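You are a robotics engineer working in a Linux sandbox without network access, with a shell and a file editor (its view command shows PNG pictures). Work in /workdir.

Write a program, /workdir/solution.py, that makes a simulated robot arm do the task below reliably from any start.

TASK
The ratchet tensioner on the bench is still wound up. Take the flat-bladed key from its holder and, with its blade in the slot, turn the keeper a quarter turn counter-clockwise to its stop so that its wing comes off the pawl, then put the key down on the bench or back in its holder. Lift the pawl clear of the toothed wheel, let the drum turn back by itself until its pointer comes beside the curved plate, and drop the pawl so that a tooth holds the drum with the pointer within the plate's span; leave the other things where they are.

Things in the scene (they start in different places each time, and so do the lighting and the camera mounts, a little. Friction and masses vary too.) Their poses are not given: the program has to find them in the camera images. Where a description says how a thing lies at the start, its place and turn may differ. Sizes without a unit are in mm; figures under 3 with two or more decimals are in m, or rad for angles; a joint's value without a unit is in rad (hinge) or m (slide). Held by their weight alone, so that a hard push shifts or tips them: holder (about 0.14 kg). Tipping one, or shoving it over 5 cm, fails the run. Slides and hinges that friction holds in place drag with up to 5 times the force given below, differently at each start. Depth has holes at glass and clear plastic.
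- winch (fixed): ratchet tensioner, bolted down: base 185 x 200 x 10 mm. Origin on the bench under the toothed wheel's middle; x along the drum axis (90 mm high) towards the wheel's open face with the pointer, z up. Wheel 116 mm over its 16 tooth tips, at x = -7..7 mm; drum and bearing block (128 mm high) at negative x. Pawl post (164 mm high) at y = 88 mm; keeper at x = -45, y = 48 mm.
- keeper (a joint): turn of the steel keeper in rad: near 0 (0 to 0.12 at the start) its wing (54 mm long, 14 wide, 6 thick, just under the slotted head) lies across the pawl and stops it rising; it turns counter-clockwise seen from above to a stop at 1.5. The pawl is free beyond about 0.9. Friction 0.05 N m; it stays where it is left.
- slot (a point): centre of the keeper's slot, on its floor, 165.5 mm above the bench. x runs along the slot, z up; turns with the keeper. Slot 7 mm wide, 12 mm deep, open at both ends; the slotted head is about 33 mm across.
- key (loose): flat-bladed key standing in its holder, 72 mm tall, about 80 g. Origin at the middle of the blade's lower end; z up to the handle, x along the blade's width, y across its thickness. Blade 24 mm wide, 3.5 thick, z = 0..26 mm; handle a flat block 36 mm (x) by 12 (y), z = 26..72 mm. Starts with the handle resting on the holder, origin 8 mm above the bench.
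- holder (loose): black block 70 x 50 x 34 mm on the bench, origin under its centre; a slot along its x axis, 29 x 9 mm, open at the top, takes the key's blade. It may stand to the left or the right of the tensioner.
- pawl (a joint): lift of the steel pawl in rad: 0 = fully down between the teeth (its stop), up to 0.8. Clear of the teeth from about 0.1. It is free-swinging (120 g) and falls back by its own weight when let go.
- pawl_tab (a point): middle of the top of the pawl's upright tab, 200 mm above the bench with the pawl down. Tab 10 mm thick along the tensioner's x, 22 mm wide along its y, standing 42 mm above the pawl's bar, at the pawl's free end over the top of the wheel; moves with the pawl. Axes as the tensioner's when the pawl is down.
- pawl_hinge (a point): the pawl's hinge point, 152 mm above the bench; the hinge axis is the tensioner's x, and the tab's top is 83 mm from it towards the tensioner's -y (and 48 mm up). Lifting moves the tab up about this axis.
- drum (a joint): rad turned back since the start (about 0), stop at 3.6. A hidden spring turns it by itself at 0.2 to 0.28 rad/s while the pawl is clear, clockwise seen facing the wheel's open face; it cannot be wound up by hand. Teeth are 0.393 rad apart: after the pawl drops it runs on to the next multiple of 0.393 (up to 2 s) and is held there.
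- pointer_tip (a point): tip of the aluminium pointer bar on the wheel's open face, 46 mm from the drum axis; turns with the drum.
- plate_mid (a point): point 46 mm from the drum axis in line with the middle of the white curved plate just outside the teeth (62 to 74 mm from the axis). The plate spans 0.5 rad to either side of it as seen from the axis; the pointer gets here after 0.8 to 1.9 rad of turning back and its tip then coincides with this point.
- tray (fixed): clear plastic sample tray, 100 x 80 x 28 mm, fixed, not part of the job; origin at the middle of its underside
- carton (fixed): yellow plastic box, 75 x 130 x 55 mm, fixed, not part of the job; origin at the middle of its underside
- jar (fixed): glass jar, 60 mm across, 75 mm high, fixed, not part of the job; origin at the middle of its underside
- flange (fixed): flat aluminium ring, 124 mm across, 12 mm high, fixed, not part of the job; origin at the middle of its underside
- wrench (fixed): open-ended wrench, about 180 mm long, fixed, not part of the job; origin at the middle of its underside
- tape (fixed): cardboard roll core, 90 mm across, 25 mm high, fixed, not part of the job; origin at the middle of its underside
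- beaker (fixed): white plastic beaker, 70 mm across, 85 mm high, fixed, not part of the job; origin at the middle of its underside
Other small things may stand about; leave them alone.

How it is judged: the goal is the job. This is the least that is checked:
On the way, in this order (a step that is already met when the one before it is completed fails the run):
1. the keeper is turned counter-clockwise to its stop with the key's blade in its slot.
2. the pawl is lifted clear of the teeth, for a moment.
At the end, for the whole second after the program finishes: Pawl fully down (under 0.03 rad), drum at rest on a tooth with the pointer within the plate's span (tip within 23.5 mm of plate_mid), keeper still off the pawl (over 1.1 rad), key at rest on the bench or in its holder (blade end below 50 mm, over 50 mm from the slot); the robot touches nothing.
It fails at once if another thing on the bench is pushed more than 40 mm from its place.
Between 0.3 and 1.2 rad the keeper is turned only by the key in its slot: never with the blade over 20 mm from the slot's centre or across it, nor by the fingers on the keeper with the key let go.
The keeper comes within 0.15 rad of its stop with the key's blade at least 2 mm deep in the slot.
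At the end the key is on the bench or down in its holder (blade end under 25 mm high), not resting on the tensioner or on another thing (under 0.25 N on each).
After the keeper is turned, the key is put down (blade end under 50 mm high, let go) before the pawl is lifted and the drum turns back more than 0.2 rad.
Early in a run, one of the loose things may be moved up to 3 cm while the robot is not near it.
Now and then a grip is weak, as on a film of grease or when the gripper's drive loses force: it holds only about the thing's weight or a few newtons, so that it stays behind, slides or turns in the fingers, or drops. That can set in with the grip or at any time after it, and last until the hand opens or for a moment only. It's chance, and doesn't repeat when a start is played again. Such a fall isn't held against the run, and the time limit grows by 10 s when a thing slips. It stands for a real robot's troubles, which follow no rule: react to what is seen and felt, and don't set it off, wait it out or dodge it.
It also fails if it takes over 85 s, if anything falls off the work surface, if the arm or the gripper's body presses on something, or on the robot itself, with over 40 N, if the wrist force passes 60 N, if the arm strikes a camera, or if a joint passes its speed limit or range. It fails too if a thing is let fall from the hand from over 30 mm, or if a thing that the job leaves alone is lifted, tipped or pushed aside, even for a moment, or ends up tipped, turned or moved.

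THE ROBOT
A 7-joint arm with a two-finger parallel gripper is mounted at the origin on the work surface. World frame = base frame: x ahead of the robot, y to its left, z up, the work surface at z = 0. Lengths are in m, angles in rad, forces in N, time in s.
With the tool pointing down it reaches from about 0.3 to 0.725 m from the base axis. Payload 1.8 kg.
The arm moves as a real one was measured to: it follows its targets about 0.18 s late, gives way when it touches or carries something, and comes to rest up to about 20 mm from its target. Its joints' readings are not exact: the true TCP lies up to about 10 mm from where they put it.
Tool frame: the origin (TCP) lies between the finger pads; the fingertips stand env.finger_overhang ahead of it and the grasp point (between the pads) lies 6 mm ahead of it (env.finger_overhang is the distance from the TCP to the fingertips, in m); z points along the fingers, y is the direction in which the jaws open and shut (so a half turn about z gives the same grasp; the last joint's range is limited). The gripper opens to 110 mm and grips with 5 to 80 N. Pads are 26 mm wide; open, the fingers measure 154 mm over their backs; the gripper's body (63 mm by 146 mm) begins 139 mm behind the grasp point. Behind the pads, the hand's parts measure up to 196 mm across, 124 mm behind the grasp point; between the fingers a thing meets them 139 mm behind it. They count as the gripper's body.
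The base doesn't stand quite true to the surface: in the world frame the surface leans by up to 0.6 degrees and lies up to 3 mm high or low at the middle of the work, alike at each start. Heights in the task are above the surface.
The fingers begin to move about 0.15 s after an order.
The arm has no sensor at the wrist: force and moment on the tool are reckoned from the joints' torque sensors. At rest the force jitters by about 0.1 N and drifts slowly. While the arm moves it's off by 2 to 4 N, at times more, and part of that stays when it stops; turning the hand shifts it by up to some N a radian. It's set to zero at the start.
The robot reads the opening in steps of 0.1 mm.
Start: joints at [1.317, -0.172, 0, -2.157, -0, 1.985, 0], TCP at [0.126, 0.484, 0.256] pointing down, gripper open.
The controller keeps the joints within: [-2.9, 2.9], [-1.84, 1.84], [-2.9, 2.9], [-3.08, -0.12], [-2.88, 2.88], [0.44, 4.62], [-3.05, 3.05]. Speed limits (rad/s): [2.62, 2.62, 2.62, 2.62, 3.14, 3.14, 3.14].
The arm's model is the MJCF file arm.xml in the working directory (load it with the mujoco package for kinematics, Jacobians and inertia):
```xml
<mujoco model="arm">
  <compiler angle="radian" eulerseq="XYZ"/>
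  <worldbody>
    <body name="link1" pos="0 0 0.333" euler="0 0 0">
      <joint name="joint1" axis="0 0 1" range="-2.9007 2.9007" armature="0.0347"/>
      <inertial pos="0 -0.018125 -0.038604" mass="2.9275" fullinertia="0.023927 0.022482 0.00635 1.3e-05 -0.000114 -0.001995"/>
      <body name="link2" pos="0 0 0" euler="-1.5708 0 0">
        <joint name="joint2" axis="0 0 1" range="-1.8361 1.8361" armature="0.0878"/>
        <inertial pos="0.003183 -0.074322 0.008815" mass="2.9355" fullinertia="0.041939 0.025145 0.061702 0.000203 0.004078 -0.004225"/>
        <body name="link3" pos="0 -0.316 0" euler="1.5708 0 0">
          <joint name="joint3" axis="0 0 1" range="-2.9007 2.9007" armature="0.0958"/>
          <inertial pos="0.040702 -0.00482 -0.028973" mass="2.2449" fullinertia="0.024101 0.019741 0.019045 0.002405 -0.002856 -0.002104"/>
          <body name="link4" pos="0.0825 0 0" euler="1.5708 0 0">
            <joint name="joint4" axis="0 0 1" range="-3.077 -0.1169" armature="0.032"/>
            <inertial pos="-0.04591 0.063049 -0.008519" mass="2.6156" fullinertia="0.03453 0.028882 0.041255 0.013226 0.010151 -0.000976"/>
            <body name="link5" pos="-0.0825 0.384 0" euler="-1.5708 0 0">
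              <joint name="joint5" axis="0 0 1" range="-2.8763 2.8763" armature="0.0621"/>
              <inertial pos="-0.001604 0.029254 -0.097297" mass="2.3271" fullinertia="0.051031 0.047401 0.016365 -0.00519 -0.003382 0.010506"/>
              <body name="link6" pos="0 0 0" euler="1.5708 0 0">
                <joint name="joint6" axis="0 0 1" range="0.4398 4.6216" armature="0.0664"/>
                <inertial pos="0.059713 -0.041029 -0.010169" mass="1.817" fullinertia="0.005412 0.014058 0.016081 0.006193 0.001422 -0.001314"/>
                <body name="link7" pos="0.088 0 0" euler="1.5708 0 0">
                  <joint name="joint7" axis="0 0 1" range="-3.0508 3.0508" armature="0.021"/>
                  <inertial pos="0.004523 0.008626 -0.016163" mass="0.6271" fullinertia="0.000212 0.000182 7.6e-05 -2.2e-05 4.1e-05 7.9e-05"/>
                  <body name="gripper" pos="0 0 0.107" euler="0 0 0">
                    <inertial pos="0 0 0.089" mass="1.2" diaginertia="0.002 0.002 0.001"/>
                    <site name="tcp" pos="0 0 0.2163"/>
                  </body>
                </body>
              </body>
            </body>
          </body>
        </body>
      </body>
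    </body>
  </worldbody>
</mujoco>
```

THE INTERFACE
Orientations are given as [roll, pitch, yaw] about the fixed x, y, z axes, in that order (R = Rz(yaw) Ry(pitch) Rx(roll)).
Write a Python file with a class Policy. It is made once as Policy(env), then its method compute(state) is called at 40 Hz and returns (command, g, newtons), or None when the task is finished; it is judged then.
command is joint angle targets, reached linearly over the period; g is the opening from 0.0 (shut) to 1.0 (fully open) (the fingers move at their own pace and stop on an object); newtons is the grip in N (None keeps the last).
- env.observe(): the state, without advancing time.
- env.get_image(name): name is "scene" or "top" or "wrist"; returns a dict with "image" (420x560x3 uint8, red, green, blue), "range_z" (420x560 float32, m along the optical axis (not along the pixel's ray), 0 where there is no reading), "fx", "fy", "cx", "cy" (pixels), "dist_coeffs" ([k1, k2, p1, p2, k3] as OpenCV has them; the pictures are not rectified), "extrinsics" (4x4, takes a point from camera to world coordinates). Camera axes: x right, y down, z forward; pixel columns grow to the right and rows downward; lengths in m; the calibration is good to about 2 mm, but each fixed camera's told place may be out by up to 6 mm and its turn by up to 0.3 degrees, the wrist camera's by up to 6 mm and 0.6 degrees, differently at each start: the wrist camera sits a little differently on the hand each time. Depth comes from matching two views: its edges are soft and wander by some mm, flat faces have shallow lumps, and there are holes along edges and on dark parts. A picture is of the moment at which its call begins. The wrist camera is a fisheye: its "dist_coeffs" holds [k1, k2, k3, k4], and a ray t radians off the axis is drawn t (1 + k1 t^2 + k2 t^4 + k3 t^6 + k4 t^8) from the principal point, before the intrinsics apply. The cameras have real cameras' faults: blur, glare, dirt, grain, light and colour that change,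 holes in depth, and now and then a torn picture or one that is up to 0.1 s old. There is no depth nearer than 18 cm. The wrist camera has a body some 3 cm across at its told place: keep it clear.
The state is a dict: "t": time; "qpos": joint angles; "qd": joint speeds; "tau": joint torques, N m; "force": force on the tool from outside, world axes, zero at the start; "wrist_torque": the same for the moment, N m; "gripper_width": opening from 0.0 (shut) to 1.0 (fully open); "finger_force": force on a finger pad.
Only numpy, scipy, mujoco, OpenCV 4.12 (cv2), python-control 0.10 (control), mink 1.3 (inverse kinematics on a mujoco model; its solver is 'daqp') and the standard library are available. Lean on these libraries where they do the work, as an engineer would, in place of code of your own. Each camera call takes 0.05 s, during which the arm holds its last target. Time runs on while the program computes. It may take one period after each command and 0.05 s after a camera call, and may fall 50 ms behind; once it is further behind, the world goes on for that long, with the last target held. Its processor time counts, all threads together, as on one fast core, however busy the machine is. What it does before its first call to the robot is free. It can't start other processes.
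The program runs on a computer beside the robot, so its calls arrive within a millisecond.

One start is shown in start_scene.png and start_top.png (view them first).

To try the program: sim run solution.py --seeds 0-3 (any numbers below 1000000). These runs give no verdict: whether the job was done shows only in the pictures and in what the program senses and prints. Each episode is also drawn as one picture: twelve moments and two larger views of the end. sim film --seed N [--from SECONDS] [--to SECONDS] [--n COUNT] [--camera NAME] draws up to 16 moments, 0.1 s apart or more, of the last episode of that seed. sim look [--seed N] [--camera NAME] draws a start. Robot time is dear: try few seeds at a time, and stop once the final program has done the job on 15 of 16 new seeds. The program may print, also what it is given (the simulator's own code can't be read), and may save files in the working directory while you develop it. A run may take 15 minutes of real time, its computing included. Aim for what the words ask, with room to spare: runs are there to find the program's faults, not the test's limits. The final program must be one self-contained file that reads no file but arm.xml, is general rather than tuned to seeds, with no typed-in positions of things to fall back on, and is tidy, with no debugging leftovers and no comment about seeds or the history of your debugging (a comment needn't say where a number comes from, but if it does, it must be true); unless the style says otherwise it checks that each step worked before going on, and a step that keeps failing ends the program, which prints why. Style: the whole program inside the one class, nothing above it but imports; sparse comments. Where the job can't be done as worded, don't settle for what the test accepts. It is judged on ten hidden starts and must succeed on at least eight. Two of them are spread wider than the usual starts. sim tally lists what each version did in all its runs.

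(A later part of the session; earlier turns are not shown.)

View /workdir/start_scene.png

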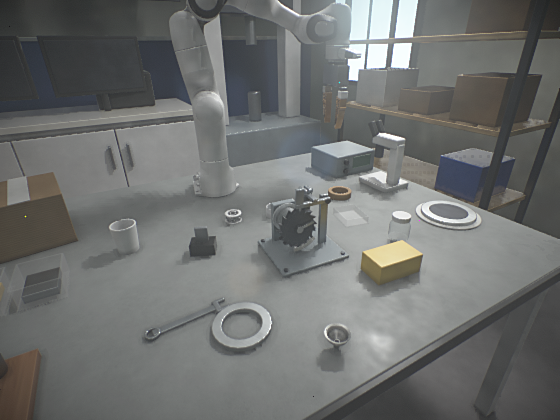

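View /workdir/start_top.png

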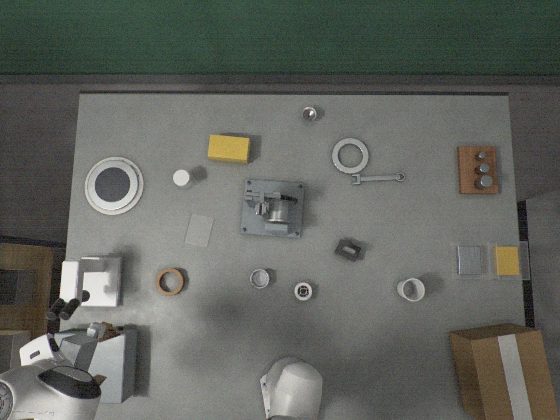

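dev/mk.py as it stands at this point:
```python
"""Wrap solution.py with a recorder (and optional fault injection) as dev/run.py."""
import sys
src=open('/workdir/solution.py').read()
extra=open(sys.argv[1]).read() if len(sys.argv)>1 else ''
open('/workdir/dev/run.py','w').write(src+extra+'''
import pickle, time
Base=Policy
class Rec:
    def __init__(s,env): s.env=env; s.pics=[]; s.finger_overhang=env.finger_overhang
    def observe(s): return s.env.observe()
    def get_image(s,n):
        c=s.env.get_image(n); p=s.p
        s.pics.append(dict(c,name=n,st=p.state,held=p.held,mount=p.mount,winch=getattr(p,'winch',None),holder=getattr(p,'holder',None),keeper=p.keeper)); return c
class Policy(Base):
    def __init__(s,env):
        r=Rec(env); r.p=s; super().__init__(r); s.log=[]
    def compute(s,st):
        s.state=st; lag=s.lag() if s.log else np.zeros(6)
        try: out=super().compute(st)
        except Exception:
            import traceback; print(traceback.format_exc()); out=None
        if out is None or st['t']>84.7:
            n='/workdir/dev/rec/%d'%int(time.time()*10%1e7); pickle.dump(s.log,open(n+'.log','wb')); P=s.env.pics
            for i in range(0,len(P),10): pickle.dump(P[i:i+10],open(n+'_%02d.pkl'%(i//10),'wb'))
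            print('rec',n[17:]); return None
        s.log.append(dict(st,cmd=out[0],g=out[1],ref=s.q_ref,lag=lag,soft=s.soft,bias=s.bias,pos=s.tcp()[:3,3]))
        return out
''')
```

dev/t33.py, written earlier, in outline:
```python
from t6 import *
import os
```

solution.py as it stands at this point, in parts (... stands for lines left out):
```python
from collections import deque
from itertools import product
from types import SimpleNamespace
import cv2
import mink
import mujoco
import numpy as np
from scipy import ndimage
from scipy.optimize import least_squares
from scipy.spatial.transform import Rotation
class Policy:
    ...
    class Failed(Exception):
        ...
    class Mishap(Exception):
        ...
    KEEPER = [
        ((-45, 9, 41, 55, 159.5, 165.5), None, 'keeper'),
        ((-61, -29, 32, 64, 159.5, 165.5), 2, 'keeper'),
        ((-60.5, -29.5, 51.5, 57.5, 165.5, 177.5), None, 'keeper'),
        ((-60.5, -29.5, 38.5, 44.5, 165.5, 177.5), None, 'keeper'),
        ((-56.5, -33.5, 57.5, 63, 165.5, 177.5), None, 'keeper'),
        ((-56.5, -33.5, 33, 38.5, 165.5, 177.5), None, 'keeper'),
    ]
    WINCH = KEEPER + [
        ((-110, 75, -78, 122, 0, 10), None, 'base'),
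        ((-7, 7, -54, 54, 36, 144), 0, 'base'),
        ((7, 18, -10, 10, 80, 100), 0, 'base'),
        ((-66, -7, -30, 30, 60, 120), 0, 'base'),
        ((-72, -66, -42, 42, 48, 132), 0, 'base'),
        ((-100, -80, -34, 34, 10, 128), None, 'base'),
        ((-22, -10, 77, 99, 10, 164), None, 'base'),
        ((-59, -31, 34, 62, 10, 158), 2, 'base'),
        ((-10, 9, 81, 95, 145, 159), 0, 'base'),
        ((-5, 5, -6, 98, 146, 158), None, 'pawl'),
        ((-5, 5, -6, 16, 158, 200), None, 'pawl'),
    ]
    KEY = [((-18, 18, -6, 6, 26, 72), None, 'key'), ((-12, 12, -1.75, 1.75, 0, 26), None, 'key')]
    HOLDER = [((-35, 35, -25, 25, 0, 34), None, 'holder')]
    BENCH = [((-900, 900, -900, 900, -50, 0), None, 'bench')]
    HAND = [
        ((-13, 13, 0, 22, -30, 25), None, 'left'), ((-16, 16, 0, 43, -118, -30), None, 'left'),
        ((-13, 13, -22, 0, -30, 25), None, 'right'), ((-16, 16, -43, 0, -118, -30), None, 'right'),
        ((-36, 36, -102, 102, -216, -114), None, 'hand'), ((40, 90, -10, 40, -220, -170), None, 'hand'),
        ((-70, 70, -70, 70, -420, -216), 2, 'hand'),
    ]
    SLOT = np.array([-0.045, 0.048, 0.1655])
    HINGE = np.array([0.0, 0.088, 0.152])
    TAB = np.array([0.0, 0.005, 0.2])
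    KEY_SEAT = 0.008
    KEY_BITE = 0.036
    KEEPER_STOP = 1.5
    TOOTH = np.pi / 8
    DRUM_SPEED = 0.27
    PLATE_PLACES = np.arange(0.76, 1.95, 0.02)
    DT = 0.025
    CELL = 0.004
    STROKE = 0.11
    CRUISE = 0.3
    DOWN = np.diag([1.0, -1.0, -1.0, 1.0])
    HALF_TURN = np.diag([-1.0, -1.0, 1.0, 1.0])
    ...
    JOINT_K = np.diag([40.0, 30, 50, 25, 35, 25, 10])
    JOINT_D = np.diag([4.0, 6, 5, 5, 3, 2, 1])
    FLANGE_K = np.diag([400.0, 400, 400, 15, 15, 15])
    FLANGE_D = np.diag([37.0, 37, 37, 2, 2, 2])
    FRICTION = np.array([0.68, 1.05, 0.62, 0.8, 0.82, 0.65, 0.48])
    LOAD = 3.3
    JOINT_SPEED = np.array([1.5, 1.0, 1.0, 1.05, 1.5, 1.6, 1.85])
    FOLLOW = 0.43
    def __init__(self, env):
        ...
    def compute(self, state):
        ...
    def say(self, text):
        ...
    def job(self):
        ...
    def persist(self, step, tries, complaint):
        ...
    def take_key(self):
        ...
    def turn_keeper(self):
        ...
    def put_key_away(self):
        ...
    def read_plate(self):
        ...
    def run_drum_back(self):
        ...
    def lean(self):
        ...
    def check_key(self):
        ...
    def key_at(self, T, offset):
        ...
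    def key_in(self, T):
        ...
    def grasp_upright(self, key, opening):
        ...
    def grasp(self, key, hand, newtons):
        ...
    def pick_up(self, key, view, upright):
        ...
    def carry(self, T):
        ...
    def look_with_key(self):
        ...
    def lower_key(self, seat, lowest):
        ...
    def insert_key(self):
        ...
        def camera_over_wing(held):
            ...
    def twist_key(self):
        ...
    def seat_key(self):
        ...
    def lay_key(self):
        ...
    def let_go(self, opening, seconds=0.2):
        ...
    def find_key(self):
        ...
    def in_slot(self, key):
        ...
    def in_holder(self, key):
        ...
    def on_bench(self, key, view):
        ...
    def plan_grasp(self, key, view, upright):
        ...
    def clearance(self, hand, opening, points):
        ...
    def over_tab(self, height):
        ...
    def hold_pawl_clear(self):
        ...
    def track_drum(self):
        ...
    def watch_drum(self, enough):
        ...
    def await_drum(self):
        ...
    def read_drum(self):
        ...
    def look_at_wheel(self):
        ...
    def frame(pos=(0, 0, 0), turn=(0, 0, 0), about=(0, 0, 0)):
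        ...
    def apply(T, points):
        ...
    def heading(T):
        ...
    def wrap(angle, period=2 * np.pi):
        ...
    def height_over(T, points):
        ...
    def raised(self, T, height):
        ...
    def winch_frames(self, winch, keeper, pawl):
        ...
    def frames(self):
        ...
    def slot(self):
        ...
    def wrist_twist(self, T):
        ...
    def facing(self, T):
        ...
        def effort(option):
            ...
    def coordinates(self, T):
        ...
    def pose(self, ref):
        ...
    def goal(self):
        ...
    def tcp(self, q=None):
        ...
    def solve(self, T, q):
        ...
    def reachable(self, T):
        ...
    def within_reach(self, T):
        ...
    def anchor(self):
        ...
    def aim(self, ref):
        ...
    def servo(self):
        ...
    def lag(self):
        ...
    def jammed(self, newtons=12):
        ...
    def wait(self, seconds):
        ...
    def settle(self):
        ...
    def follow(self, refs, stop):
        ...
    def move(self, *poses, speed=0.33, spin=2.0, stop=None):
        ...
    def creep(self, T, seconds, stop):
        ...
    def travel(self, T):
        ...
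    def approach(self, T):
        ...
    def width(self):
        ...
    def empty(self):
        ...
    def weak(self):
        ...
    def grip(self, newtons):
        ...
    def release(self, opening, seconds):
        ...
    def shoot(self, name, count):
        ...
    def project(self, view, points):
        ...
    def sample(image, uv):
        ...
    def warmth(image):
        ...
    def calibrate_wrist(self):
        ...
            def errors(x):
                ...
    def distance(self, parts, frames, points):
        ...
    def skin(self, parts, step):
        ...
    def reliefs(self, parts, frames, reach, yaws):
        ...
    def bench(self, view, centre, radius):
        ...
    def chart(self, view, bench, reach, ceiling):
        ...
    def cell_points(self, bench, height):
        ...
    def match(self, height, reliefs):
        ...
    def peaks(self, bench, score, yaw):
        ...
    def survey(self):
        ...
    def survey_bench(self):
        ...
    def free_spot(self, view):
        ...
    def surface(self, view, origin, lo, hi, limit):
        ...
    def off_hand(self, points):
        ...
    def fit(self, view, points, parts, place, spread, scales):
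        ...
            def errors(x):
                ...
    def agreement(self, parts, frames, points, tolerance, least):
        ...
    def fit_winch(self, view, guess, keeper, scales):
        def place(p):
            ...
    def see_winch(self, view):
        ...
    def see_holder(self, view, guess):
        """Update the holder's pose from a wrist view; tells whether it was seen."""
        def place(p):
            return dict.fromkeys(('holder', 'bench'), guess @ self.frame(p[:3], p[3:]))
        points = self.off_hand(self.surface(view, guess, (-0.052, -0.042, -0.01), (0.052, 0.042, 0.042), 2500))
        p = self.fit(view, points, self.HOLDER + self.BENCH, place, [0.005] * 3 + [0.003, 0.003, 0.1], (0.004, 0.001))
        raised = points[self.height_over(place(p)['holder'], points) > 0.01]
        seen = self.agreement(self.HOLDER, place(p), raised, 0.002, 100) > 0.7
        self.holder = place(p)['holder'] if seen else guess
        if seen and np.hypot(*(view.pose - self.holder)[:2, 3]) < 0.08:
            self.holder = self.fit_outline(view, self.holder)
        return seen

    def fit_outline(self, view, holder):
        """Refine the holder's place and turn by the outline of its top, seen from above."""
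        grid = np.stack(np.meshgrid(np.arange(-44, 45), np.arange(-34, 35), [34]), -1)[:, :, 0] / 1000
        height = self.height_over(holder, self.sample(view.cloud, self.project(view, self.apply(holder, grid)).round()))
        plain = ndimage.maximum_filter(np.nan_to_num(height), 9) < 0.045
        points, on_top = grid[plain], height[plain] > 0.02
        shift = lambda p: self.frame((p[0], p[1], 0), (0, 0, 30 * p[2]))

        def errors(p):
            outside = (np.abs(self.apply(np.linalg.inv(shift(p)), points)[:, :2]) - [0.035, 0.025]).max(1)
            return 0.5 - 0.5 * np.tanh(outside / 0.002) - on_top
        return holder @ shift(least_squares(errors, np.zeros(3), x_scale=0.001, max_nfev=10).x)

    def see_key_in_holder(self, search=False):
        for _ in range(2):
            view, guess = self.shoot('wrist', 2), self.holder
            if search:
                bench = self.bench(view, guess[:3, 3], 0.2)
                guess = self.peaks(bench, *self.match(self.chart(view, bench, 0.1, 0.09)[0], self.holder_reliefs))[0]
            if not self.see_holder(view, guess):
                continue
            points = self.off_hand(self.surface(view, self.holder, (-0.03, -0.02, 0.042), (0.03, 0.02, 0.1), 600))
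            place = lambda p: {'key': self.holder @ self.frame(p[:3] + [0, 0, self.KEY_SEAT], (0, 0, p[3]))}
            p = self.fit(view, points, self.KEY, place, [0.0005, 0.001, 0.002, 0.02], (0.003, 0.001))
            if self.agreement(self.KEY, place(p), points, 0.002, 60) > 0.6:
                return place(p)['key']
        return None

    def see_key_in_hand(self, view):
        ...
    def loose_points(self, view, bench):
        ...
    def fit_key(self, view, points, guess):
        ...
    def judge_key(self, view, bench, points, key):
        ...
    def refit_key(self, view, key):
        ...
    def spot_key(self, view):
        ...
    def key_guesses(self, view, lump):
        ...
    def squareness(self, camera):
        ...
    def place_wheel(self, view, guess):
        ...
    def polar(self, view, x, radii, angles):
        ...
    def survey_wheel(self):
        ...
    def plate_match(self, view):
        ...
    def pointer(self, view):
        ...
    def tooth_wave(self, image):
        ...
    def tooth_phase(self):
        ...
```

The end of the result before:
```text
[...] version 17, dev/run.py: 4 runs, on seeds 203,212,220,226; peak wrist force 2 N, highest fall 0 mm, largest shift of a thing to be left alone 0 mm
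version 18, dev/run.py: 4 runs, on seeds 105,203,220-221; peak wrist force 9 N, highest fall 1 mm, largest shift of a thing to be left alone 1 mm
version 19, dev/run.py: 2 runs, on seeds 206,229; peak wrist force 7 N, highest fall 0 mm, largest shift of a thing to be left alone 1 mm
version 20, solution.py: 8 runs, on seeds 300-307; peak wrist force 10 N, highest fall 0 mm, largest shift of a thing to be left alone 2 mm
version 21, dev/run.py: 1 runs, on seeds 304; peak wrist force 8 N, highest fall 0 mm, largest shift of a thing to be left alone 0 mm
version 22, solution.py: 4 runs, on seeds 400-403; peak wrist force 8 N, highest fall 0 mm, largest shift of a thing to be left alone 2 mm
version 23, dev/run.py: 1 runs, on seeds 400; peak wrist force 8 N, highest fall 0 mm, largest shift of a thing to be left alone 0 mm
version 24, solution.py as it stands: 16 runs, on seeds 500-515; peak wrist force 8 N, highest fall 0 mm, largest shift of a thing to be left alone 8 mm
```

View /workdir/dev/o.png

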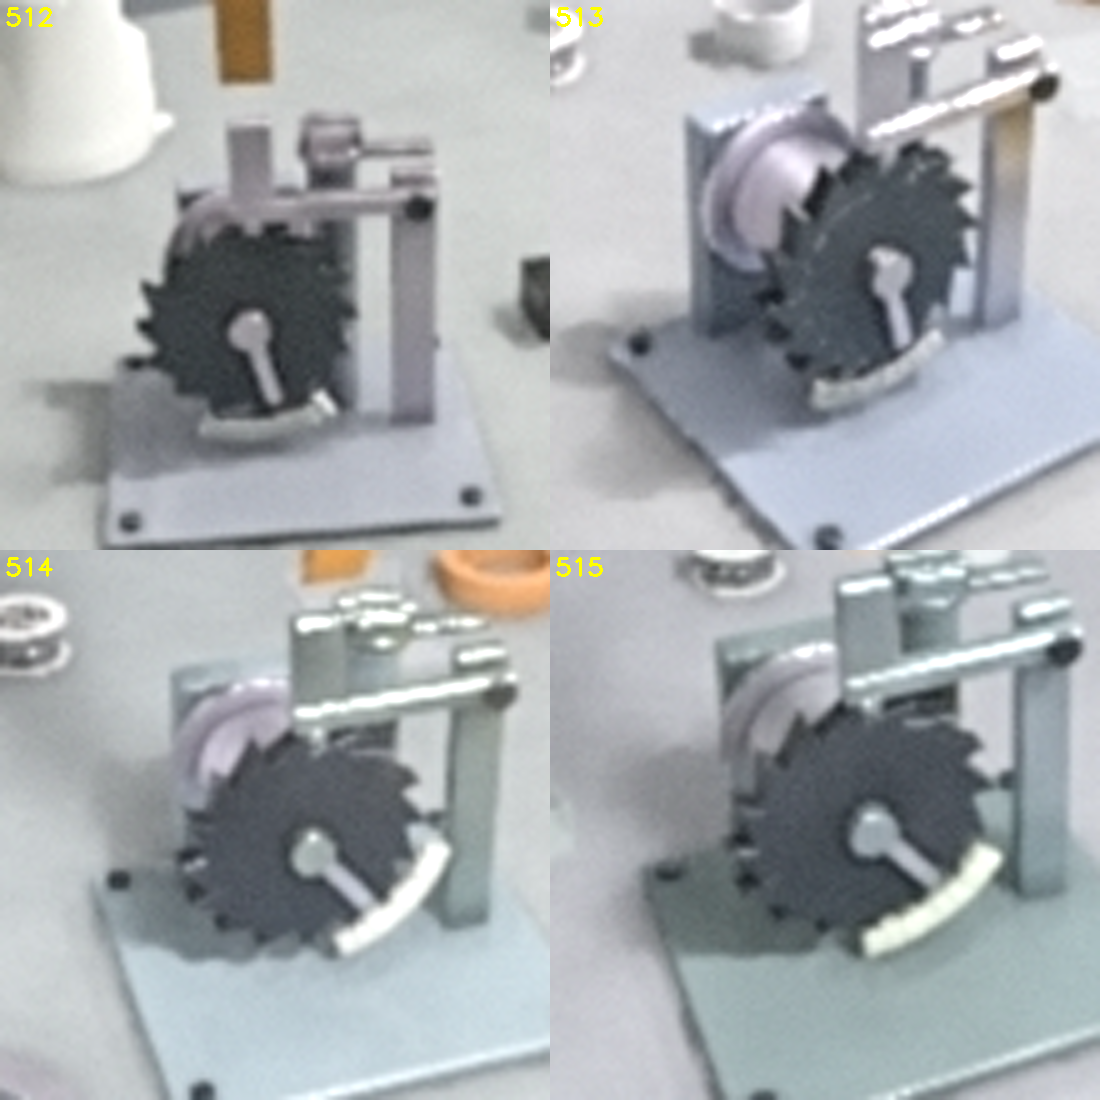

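```bash
cd /workdir && cat > dev/shift.py <<'E'
import sys,subprocess,cv2,numpy as np
def film(seed,a,b,cam):
    out=subprocess.run(f'sim film --seed {seed} --from {a} --to {b} --n 4 --camera {cam}',shell=True,capture_output=True,text=True).stdout
    im=cv2.imread(out.split('picture: ')[1].strip()).astype(np.float32)
    return np.mean([im[i:i+450,j:j+600] for i in (0,450) for j in (0,600)],0)
if __name__=='__main__':
  T=[]
  for s in sys.argv[1:]:
    a,b=film(s,0,.9,'top'),film(s,39,39.9,'top');np.save(f'dev/top_{s}.npy',[a,b])
    g=[x.mean(-1)[120:360,110:500] for x in (a,b)];g=[x/np.median(x)*130 for x in g]
    t=np.dstack([g[0],g[0],g[1]]).clip(0,255).astype(np.uint8).copy();t=cv2.resize(t,None,fx=1.3,fy=1.3);cv2.putText(t,s,(3,16),0,.6,(0,255,255),2);T.append(t)
  while len(T)%4:T.append(T[0]*0)
  cv2.imwrite('dev/o.png',np.vstack([np.hstack(T[i:i+4]) for i in range(0,len(T),4)]))
E
python dev/shift.py $(seq 500 515)
```

View /workdir/dev/o.png

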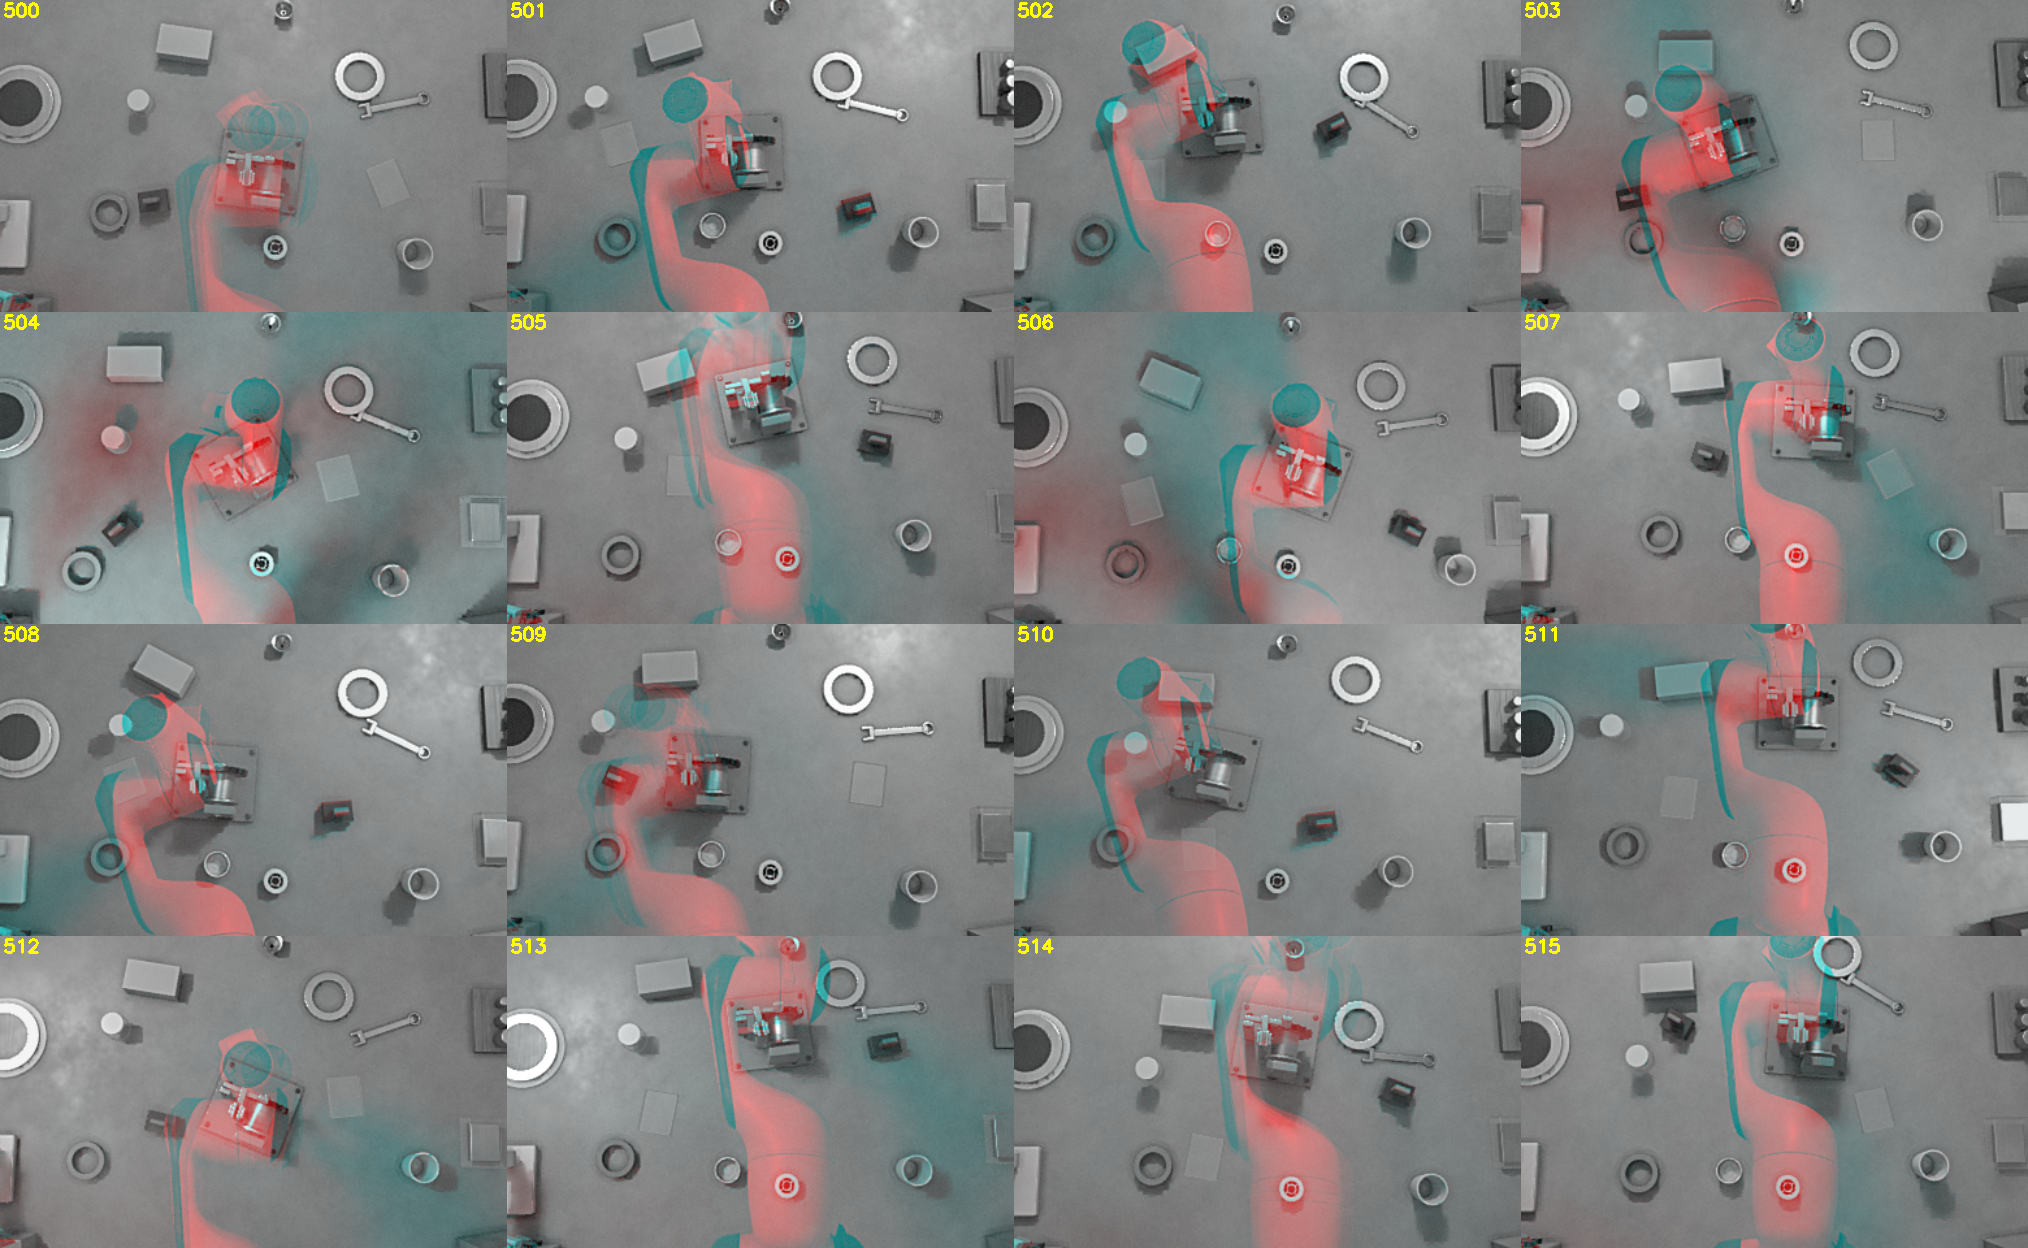

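```bash
cd /workdir && cat > dev/when.py <<'E'
import sys,subprocess,cv2,numpy as np
seed,cam,x,y,R=sys.argv[1],sys.argv[2],*map(int,sys.argv[3:6]);T=[]
for a,b in zip(sys.argv[6::2],sys.argv[7::2]):
    out=subprocess.run(f'sim film --seed {seed} --from {a} --to {b} --n 4 --camera {cam}',shell=True,capture_output=True,text=True).stdout
    im=cv2.imread(out.split('picture: ')[1].strip())
    for t,(i,j) in zip(np.linspace(float(a),float(b),4),((0,0),(0,600),(450,0),(450,600))):
        c=cv2.resize(im[i+y-R:i+y+R,j+x-R:j+x+R],(400,400),interpolation=cv2.INTER_CUBIC);cv2.line(c,(200,0),(200,400),(0,0,255));cv2.line(c,(0,200),(400,200),(0,0,255));cv2.putText(c,f'{t:.1f}',(3,20),0,.7,(0,255,255),2);T.append(c)
cv2.imwrite('dev/o.png',np.vstack([np.hstack(T[i:i+4]) for i in range(0,len(T),4)]))
E
python dev/when.py 501 scene 165 285 50 0 7.5 8 9.5 10 26 27 31.5
```

View /workdir/dev/o.png

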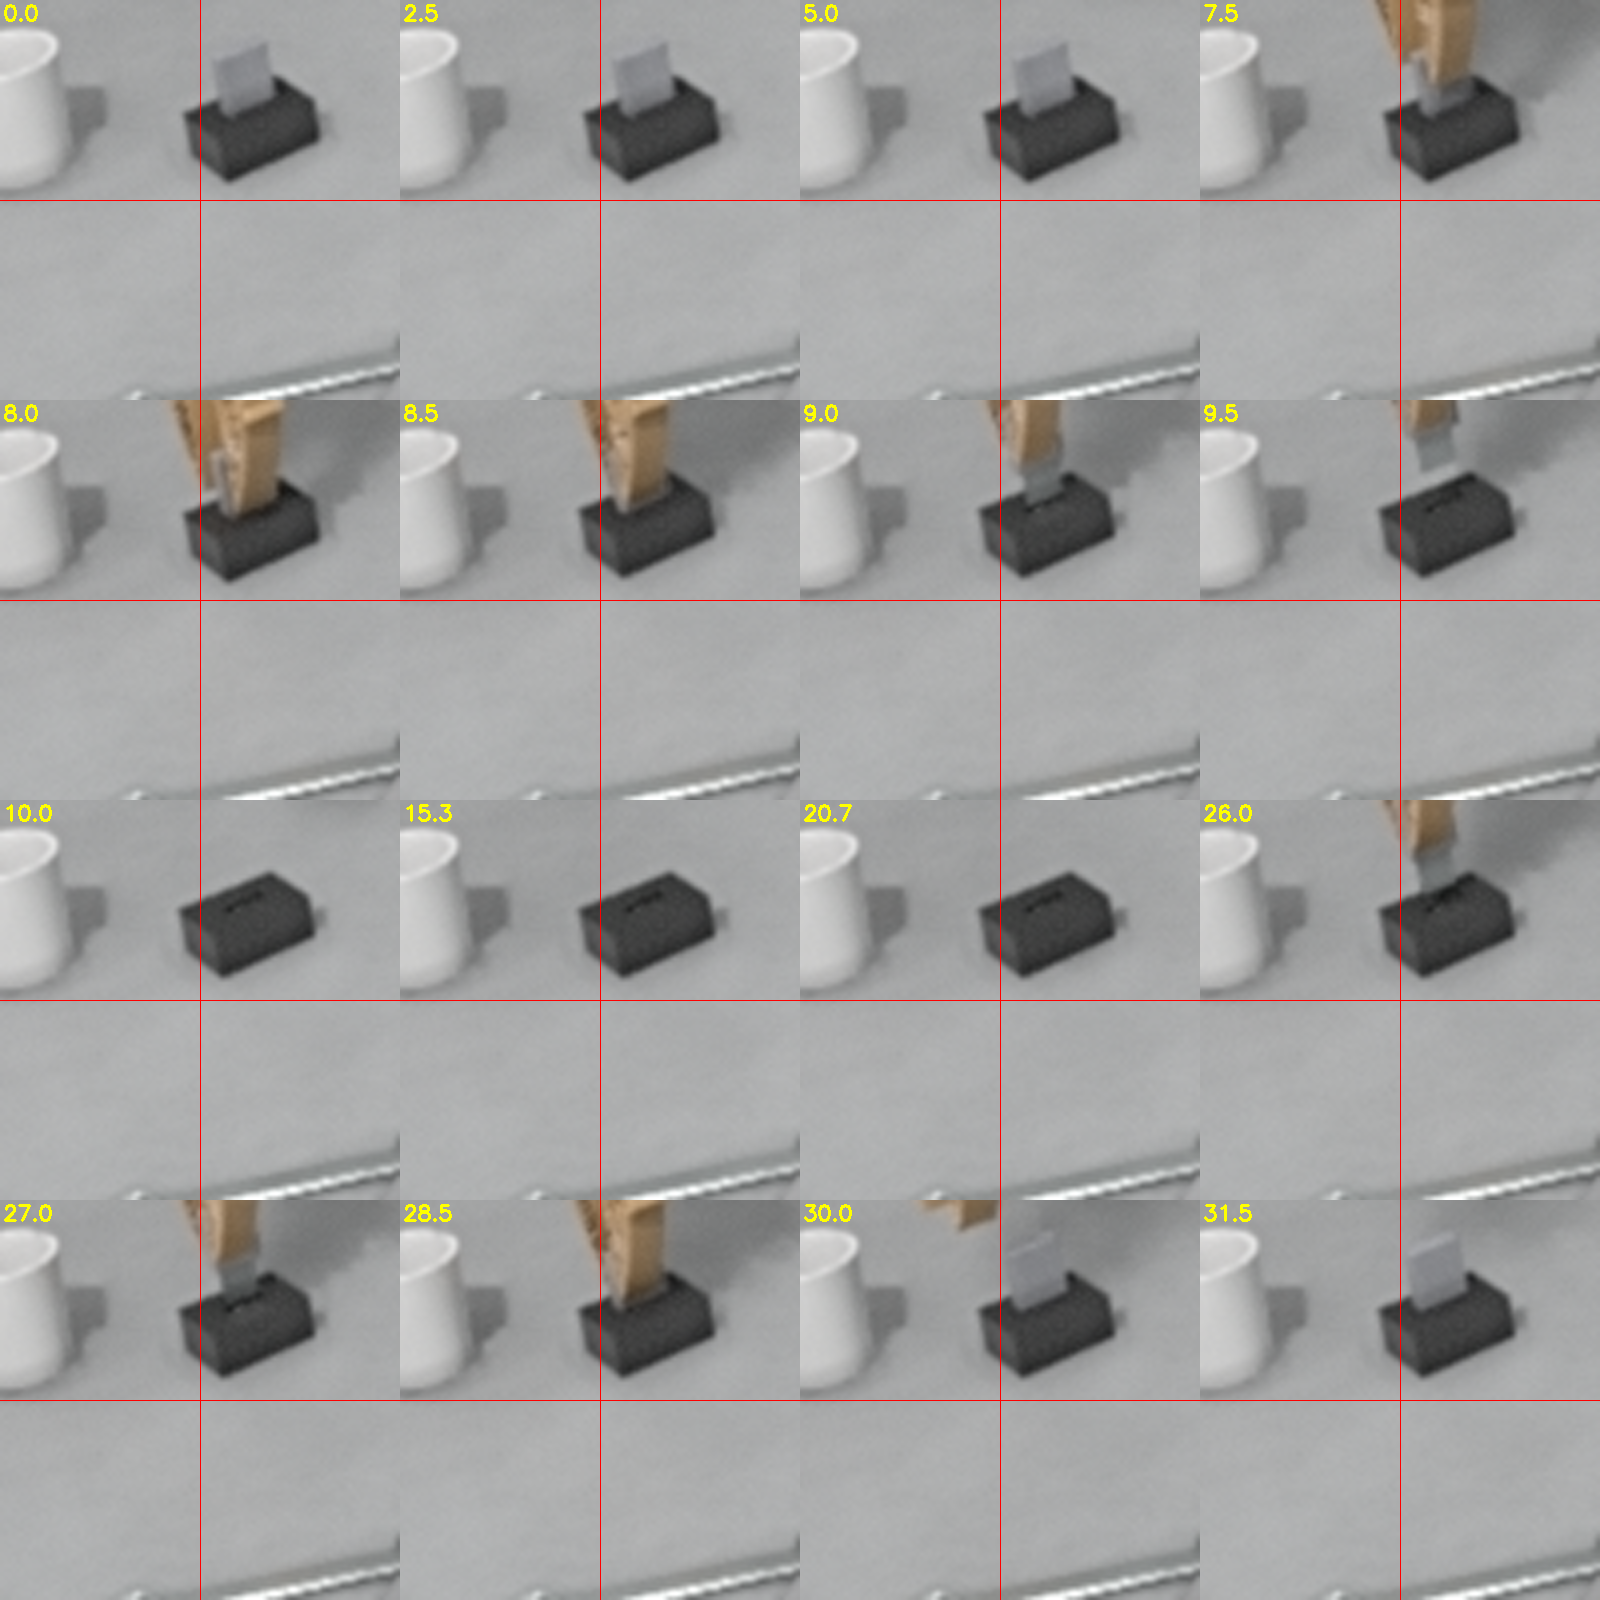

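```bash
cd /workdir && cp solution.py dev/sol_v5.py && cat > dev/pick.py <<'E'

class Policy(Policy):
    def grasp(s,key,hand,n):
        s.say(f'  key in holder {np.round(s.apply(np.linalg.inv(s.holder),key[:3,3])*1e3,1)}')
        yield from super().grasp(key,hand,n)
    def grip(s,n):
        s.say(f'  hand in holder {np.round(s.apply(np.linalg.inv(s.holder),s.tcp()[:3,3])*1e3,1)}')
        return (yield from super().grip(n))
    def job(s):
        s.anchor(); s.watching=False; any(s.calibrate_wrist() for _ in range(3)); s.survey_bench()
        yield from s.take_key(); H=s.holder
        yield from s.move(s.raised(s.goal(),.045),speed=.07); yield from s.move(s.key_at(H,(-.045,0,.09))); yield from s.settle()
        s.see_holder(s.shoot('wrist',2),H); s.say(f'  holder moved {np.round(s.apply(np.linalg.inv(H),s.holder[:3,3])*1e3,1)}')
E
python dev/mk.py dev/pick.py; sim run dev/run.py --seeds 501,510 | grep -v drawn; sim tally | tail -2
```

```text
seed 501: ran (11.46 s, 0.63 s of it while the program computed)
  peaks (forces smoothed over 0.04 s; joint_speed as a share of its limit): {'wrist_N': 2.86, 'joint_speed': 0.66}
  printed:
      6.3 s    key in holder [-1.9 -0.1  7.7]
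      7.4 s    hand in holder [-1.6 -0.3 69.1]
     10.1 s    holder moved [-0.4  2.1  0. ]
    rec 2246812
seed 510: ran (11.46 s, 0.53 s of it while the program computed)
  peaks (forces smoothed over 0.04 s; joint_speed as a share of its limit): {'wrist_N': 2.59, 'joint_speed': 0.62}
  printed:
      5.6 s    key in holder [-2.   2.5  8. ]
      7.4 s    hand in holder [-1.6  2.2 69.5]
     10.1 s    holder moved [-0.8  7.4  0.1]
    rec 2246795
2 run
version 24, solution.py as it stands: 16 runs, on seeds 500-515; peak wrist force 8 N, highest fall 0 mm, largest shift of a thing to be left alone 8 mm
version 25, dev/run.py: 2 runs, on seeds 501,510; peak wrist force 3 N, highest fall 0 mm, largest shift of a thing to be left alone 7 mm
```

```bash
cd /workdir && python - <<'E'
s=open('solution.py').read()
def r(a,b):
    global s
    assert s.count(a)==1,a
    s=s.replace(a,b)
a=s.index("    def fit_outline(self, view, holder):");b=s.index("    def see_key_in_holder(")
s=s[:a]+'''    def fit_outline(self, view, guess, part):
        """Refine an upright block's place and turn by the outline of its top, seen from above."""
        _, length, _, width, bottom, top = part[0]
        grid = np.mgrid[-length - 9:length + 10, -width - 9:width + 10, top:top + 1][..., 0].T / 1000
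        height = self.height_over(guess, self.sample(view.cloud, self.project(view, self.apply(guess, grid)).round()))
        plain = ndimage.maximum_filter(np.nan_to_num(1000 * height), 9) < top + 11
        points, on_top = grid[plain], 1000 * height[plain] > 0.4 * bottom + 0.6 * top
        shift = lambda p: self.frame((p[0], p[1], 0), (0, 0, 30 * p[2]))

        def errors(p):
            outside = (1000 * np.abs(self.apply(np.linalg.inv(shift(p)), points)[:, :2]) - [length, width]).max(1)
            return 0.5 - 0.5 * np.tanh(outside / 2) - on_top
        return guess @ shift(least_squares(errors, np.zeros(3), x_scale=0.001, max_nfev=10).x)

'''+s[b:]
r("self.fit_outline(view, self.holder)","self.fit_outline(view, self.holder, self.HOLDER[0])")
r("""                return place(p)['key']
        return None""","""                return self.fit_outline(view, place(p)['key'], self.KEY[0])
        return None""")
open('solution.py','w').write(s)
E
cat > dev/t34.py <<'E'
from t33 import *
p=Policy(Env([]));fig,ax=plt.subplots(4,8,figsize=(22,14));A=iter(ax.ravel());D=[]
for n in (2246812,2246795)+NS:
    p.mount,C=hviews(n);p.rays={};o=[]
    for k,c in enumerate(C):
        if c[0]['held'] is not None: continue
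        p.state=c[0]['st'];p.held=None;p.winch=c[0]['winch'];p.env=Env(c[:2]);p.holder=c[0]['holder'];K=p.see_key_in_holder(k==0);v=p.shoot('wrist',2)
        if K is None: continue
        Hd=p.tcp();e=np.linalg.inv(Hd)[:3,:3]@(K-p.holder)[:3,3]*1e3
        # colour centre of the key's top, in the fitted key's frame
        g=np.mgrid[-24:24.1:.5,-11:11.1:.5,72:73][...,0].T/1000;I=p.sample(v.image.mean(-1),p.project(v,p.apply(K,g)));py=I[:,24:73].mean(1);px=I[16:29].mean(0)
        def mid(f): d=np.gradient(f);h=len(f)//2;return (d[:h].argmax()+h+d[h:].argmin()-(len(f)-1))/4
        cx,cy=mid(px),mid(py);t=np.linalg.inv(Hd)[:3,:3]@K[:3,:3]@[cx,cy,0]
        o.append('key-holder %4.1f %4.1f yaw %5.2f colour-fit %4.1f %4.1f'%(e[0],e[1],p.heading(np.linalg.inv(p.holder)@K),t[0],t[1]));D.append((k,*e[:2],*t[:2]))
        if k==0:
            R=p.project(v,p.apply(K,np.array([[18,6,72],[-18,6,72],[-18,-6,72],[18,-6,72],[18,6,72]])/1e3));m=R[:4].mean(0)
            for im,kw in (((v.image/255)**.7,{}),(p.height_over(p.holder,v.cloud),dict(vmin=.03,vmax=.09,cmap='turbo'))):
                a=next(A);a.imshow(im,**kw);a.plot(*R.T,'r',lw=.6);a.set_xlim(m[0]-16,m[0]+16);a.set_ylim(m[1]+24,m[1]-24);a.axis('off')
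    print(n,' | '.join(o))
D=np.array(D);print(D[D[:,0]==0].mean(0),D[D[:,0]==0].std(0))
plt.tight_layout();plt.savefig('dev/o.png',dpi=80)
E
python dev/t34.py
```

View /workdir/dev/o.png

```text
2246812 key-holder  0.3  0.3 yaw -0.02 colour-fit -0.7  0.1
2246795 key-holder -0.4 -0.1 yaw  0.02 colour-fit  0.3  0.7
2238688 key-holder  0.9 -0.4 yaw -0.01 colour-fit -1.3  0.2 | key-holder  1.1  2.1 yaw -0.03 colour-fit -1.0  0.3
2235797 key-holder  0.2 -0.4 yaw -0.01 colour-fit -0.0  0.7 | key-holder  3.0  2.6 yaw -0.04 colour-fit  0.0  0.2
2229359 key-holder  0.2  0.9 yaw -0.01 colour-fit -0.3  0.5 | key-holder  0.4 -0.1 yaw -0.05 colour-fit -1.0  0.5
2229293 key-holder  0.5  0.3 yaw -0.01 colour-fit -0.5  0.8 | key-holder  2.3 -0.2 yaw -0.04 colour-fit -1.5  0.3
2230638 key-holder  0.7  0.0 yaw  0.03 colour-fit  0.3  0.2 | key-holder -1.8 -0.9 yaw -0.03 colour-fit -0.5 -0.0
2231023 key-holder -0.4  1.1 yaw  0.02 colour-fit  0.4 -1.5 | key-holder  1.0 -1.2 yaw -0.03 colour-fit -0.5 -1.0
2229215 key-holder  0.6 -0.5 yaw  0.01 colour-fit  0.2  0.3 | key-holder  2.0  0.6 yaw  0.02 colour-fit  0.0  0.5
2229346 key-holder  0.9 -0.1 yaw -0.01 colour-fit -1.0  0.1 | key-holder -1.4  1.3 yaw -0.01 colour-fit -0.0 -0.7
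2217031 key-holder  0.5  0.8 yaw -0.08 colour-fit -0.6  0.4 | key-holder -0.9  0.6 yaw -0.01 colour-fit -0.8  0.2
2210620 key-holder -0.3  0.3 yaw  0.00 colour-fit  0.0  0.2 | key-holder -1.6  3.0 yaw  0.01 colour-fit  0.3  0.2
2209632 key-holder  1.2  0.4 yaw -0.02 colour-fit -0.5  0.3 | key-holder -1.8 -1.8 yaw -0.01 colour-fit  0.8 -1.2
[ 0.          0.3804313   0.20792227 -0.27834945  0.24122275] [0.         0.48314548 0.50345174 0.50559533 0.5572672 ]
```

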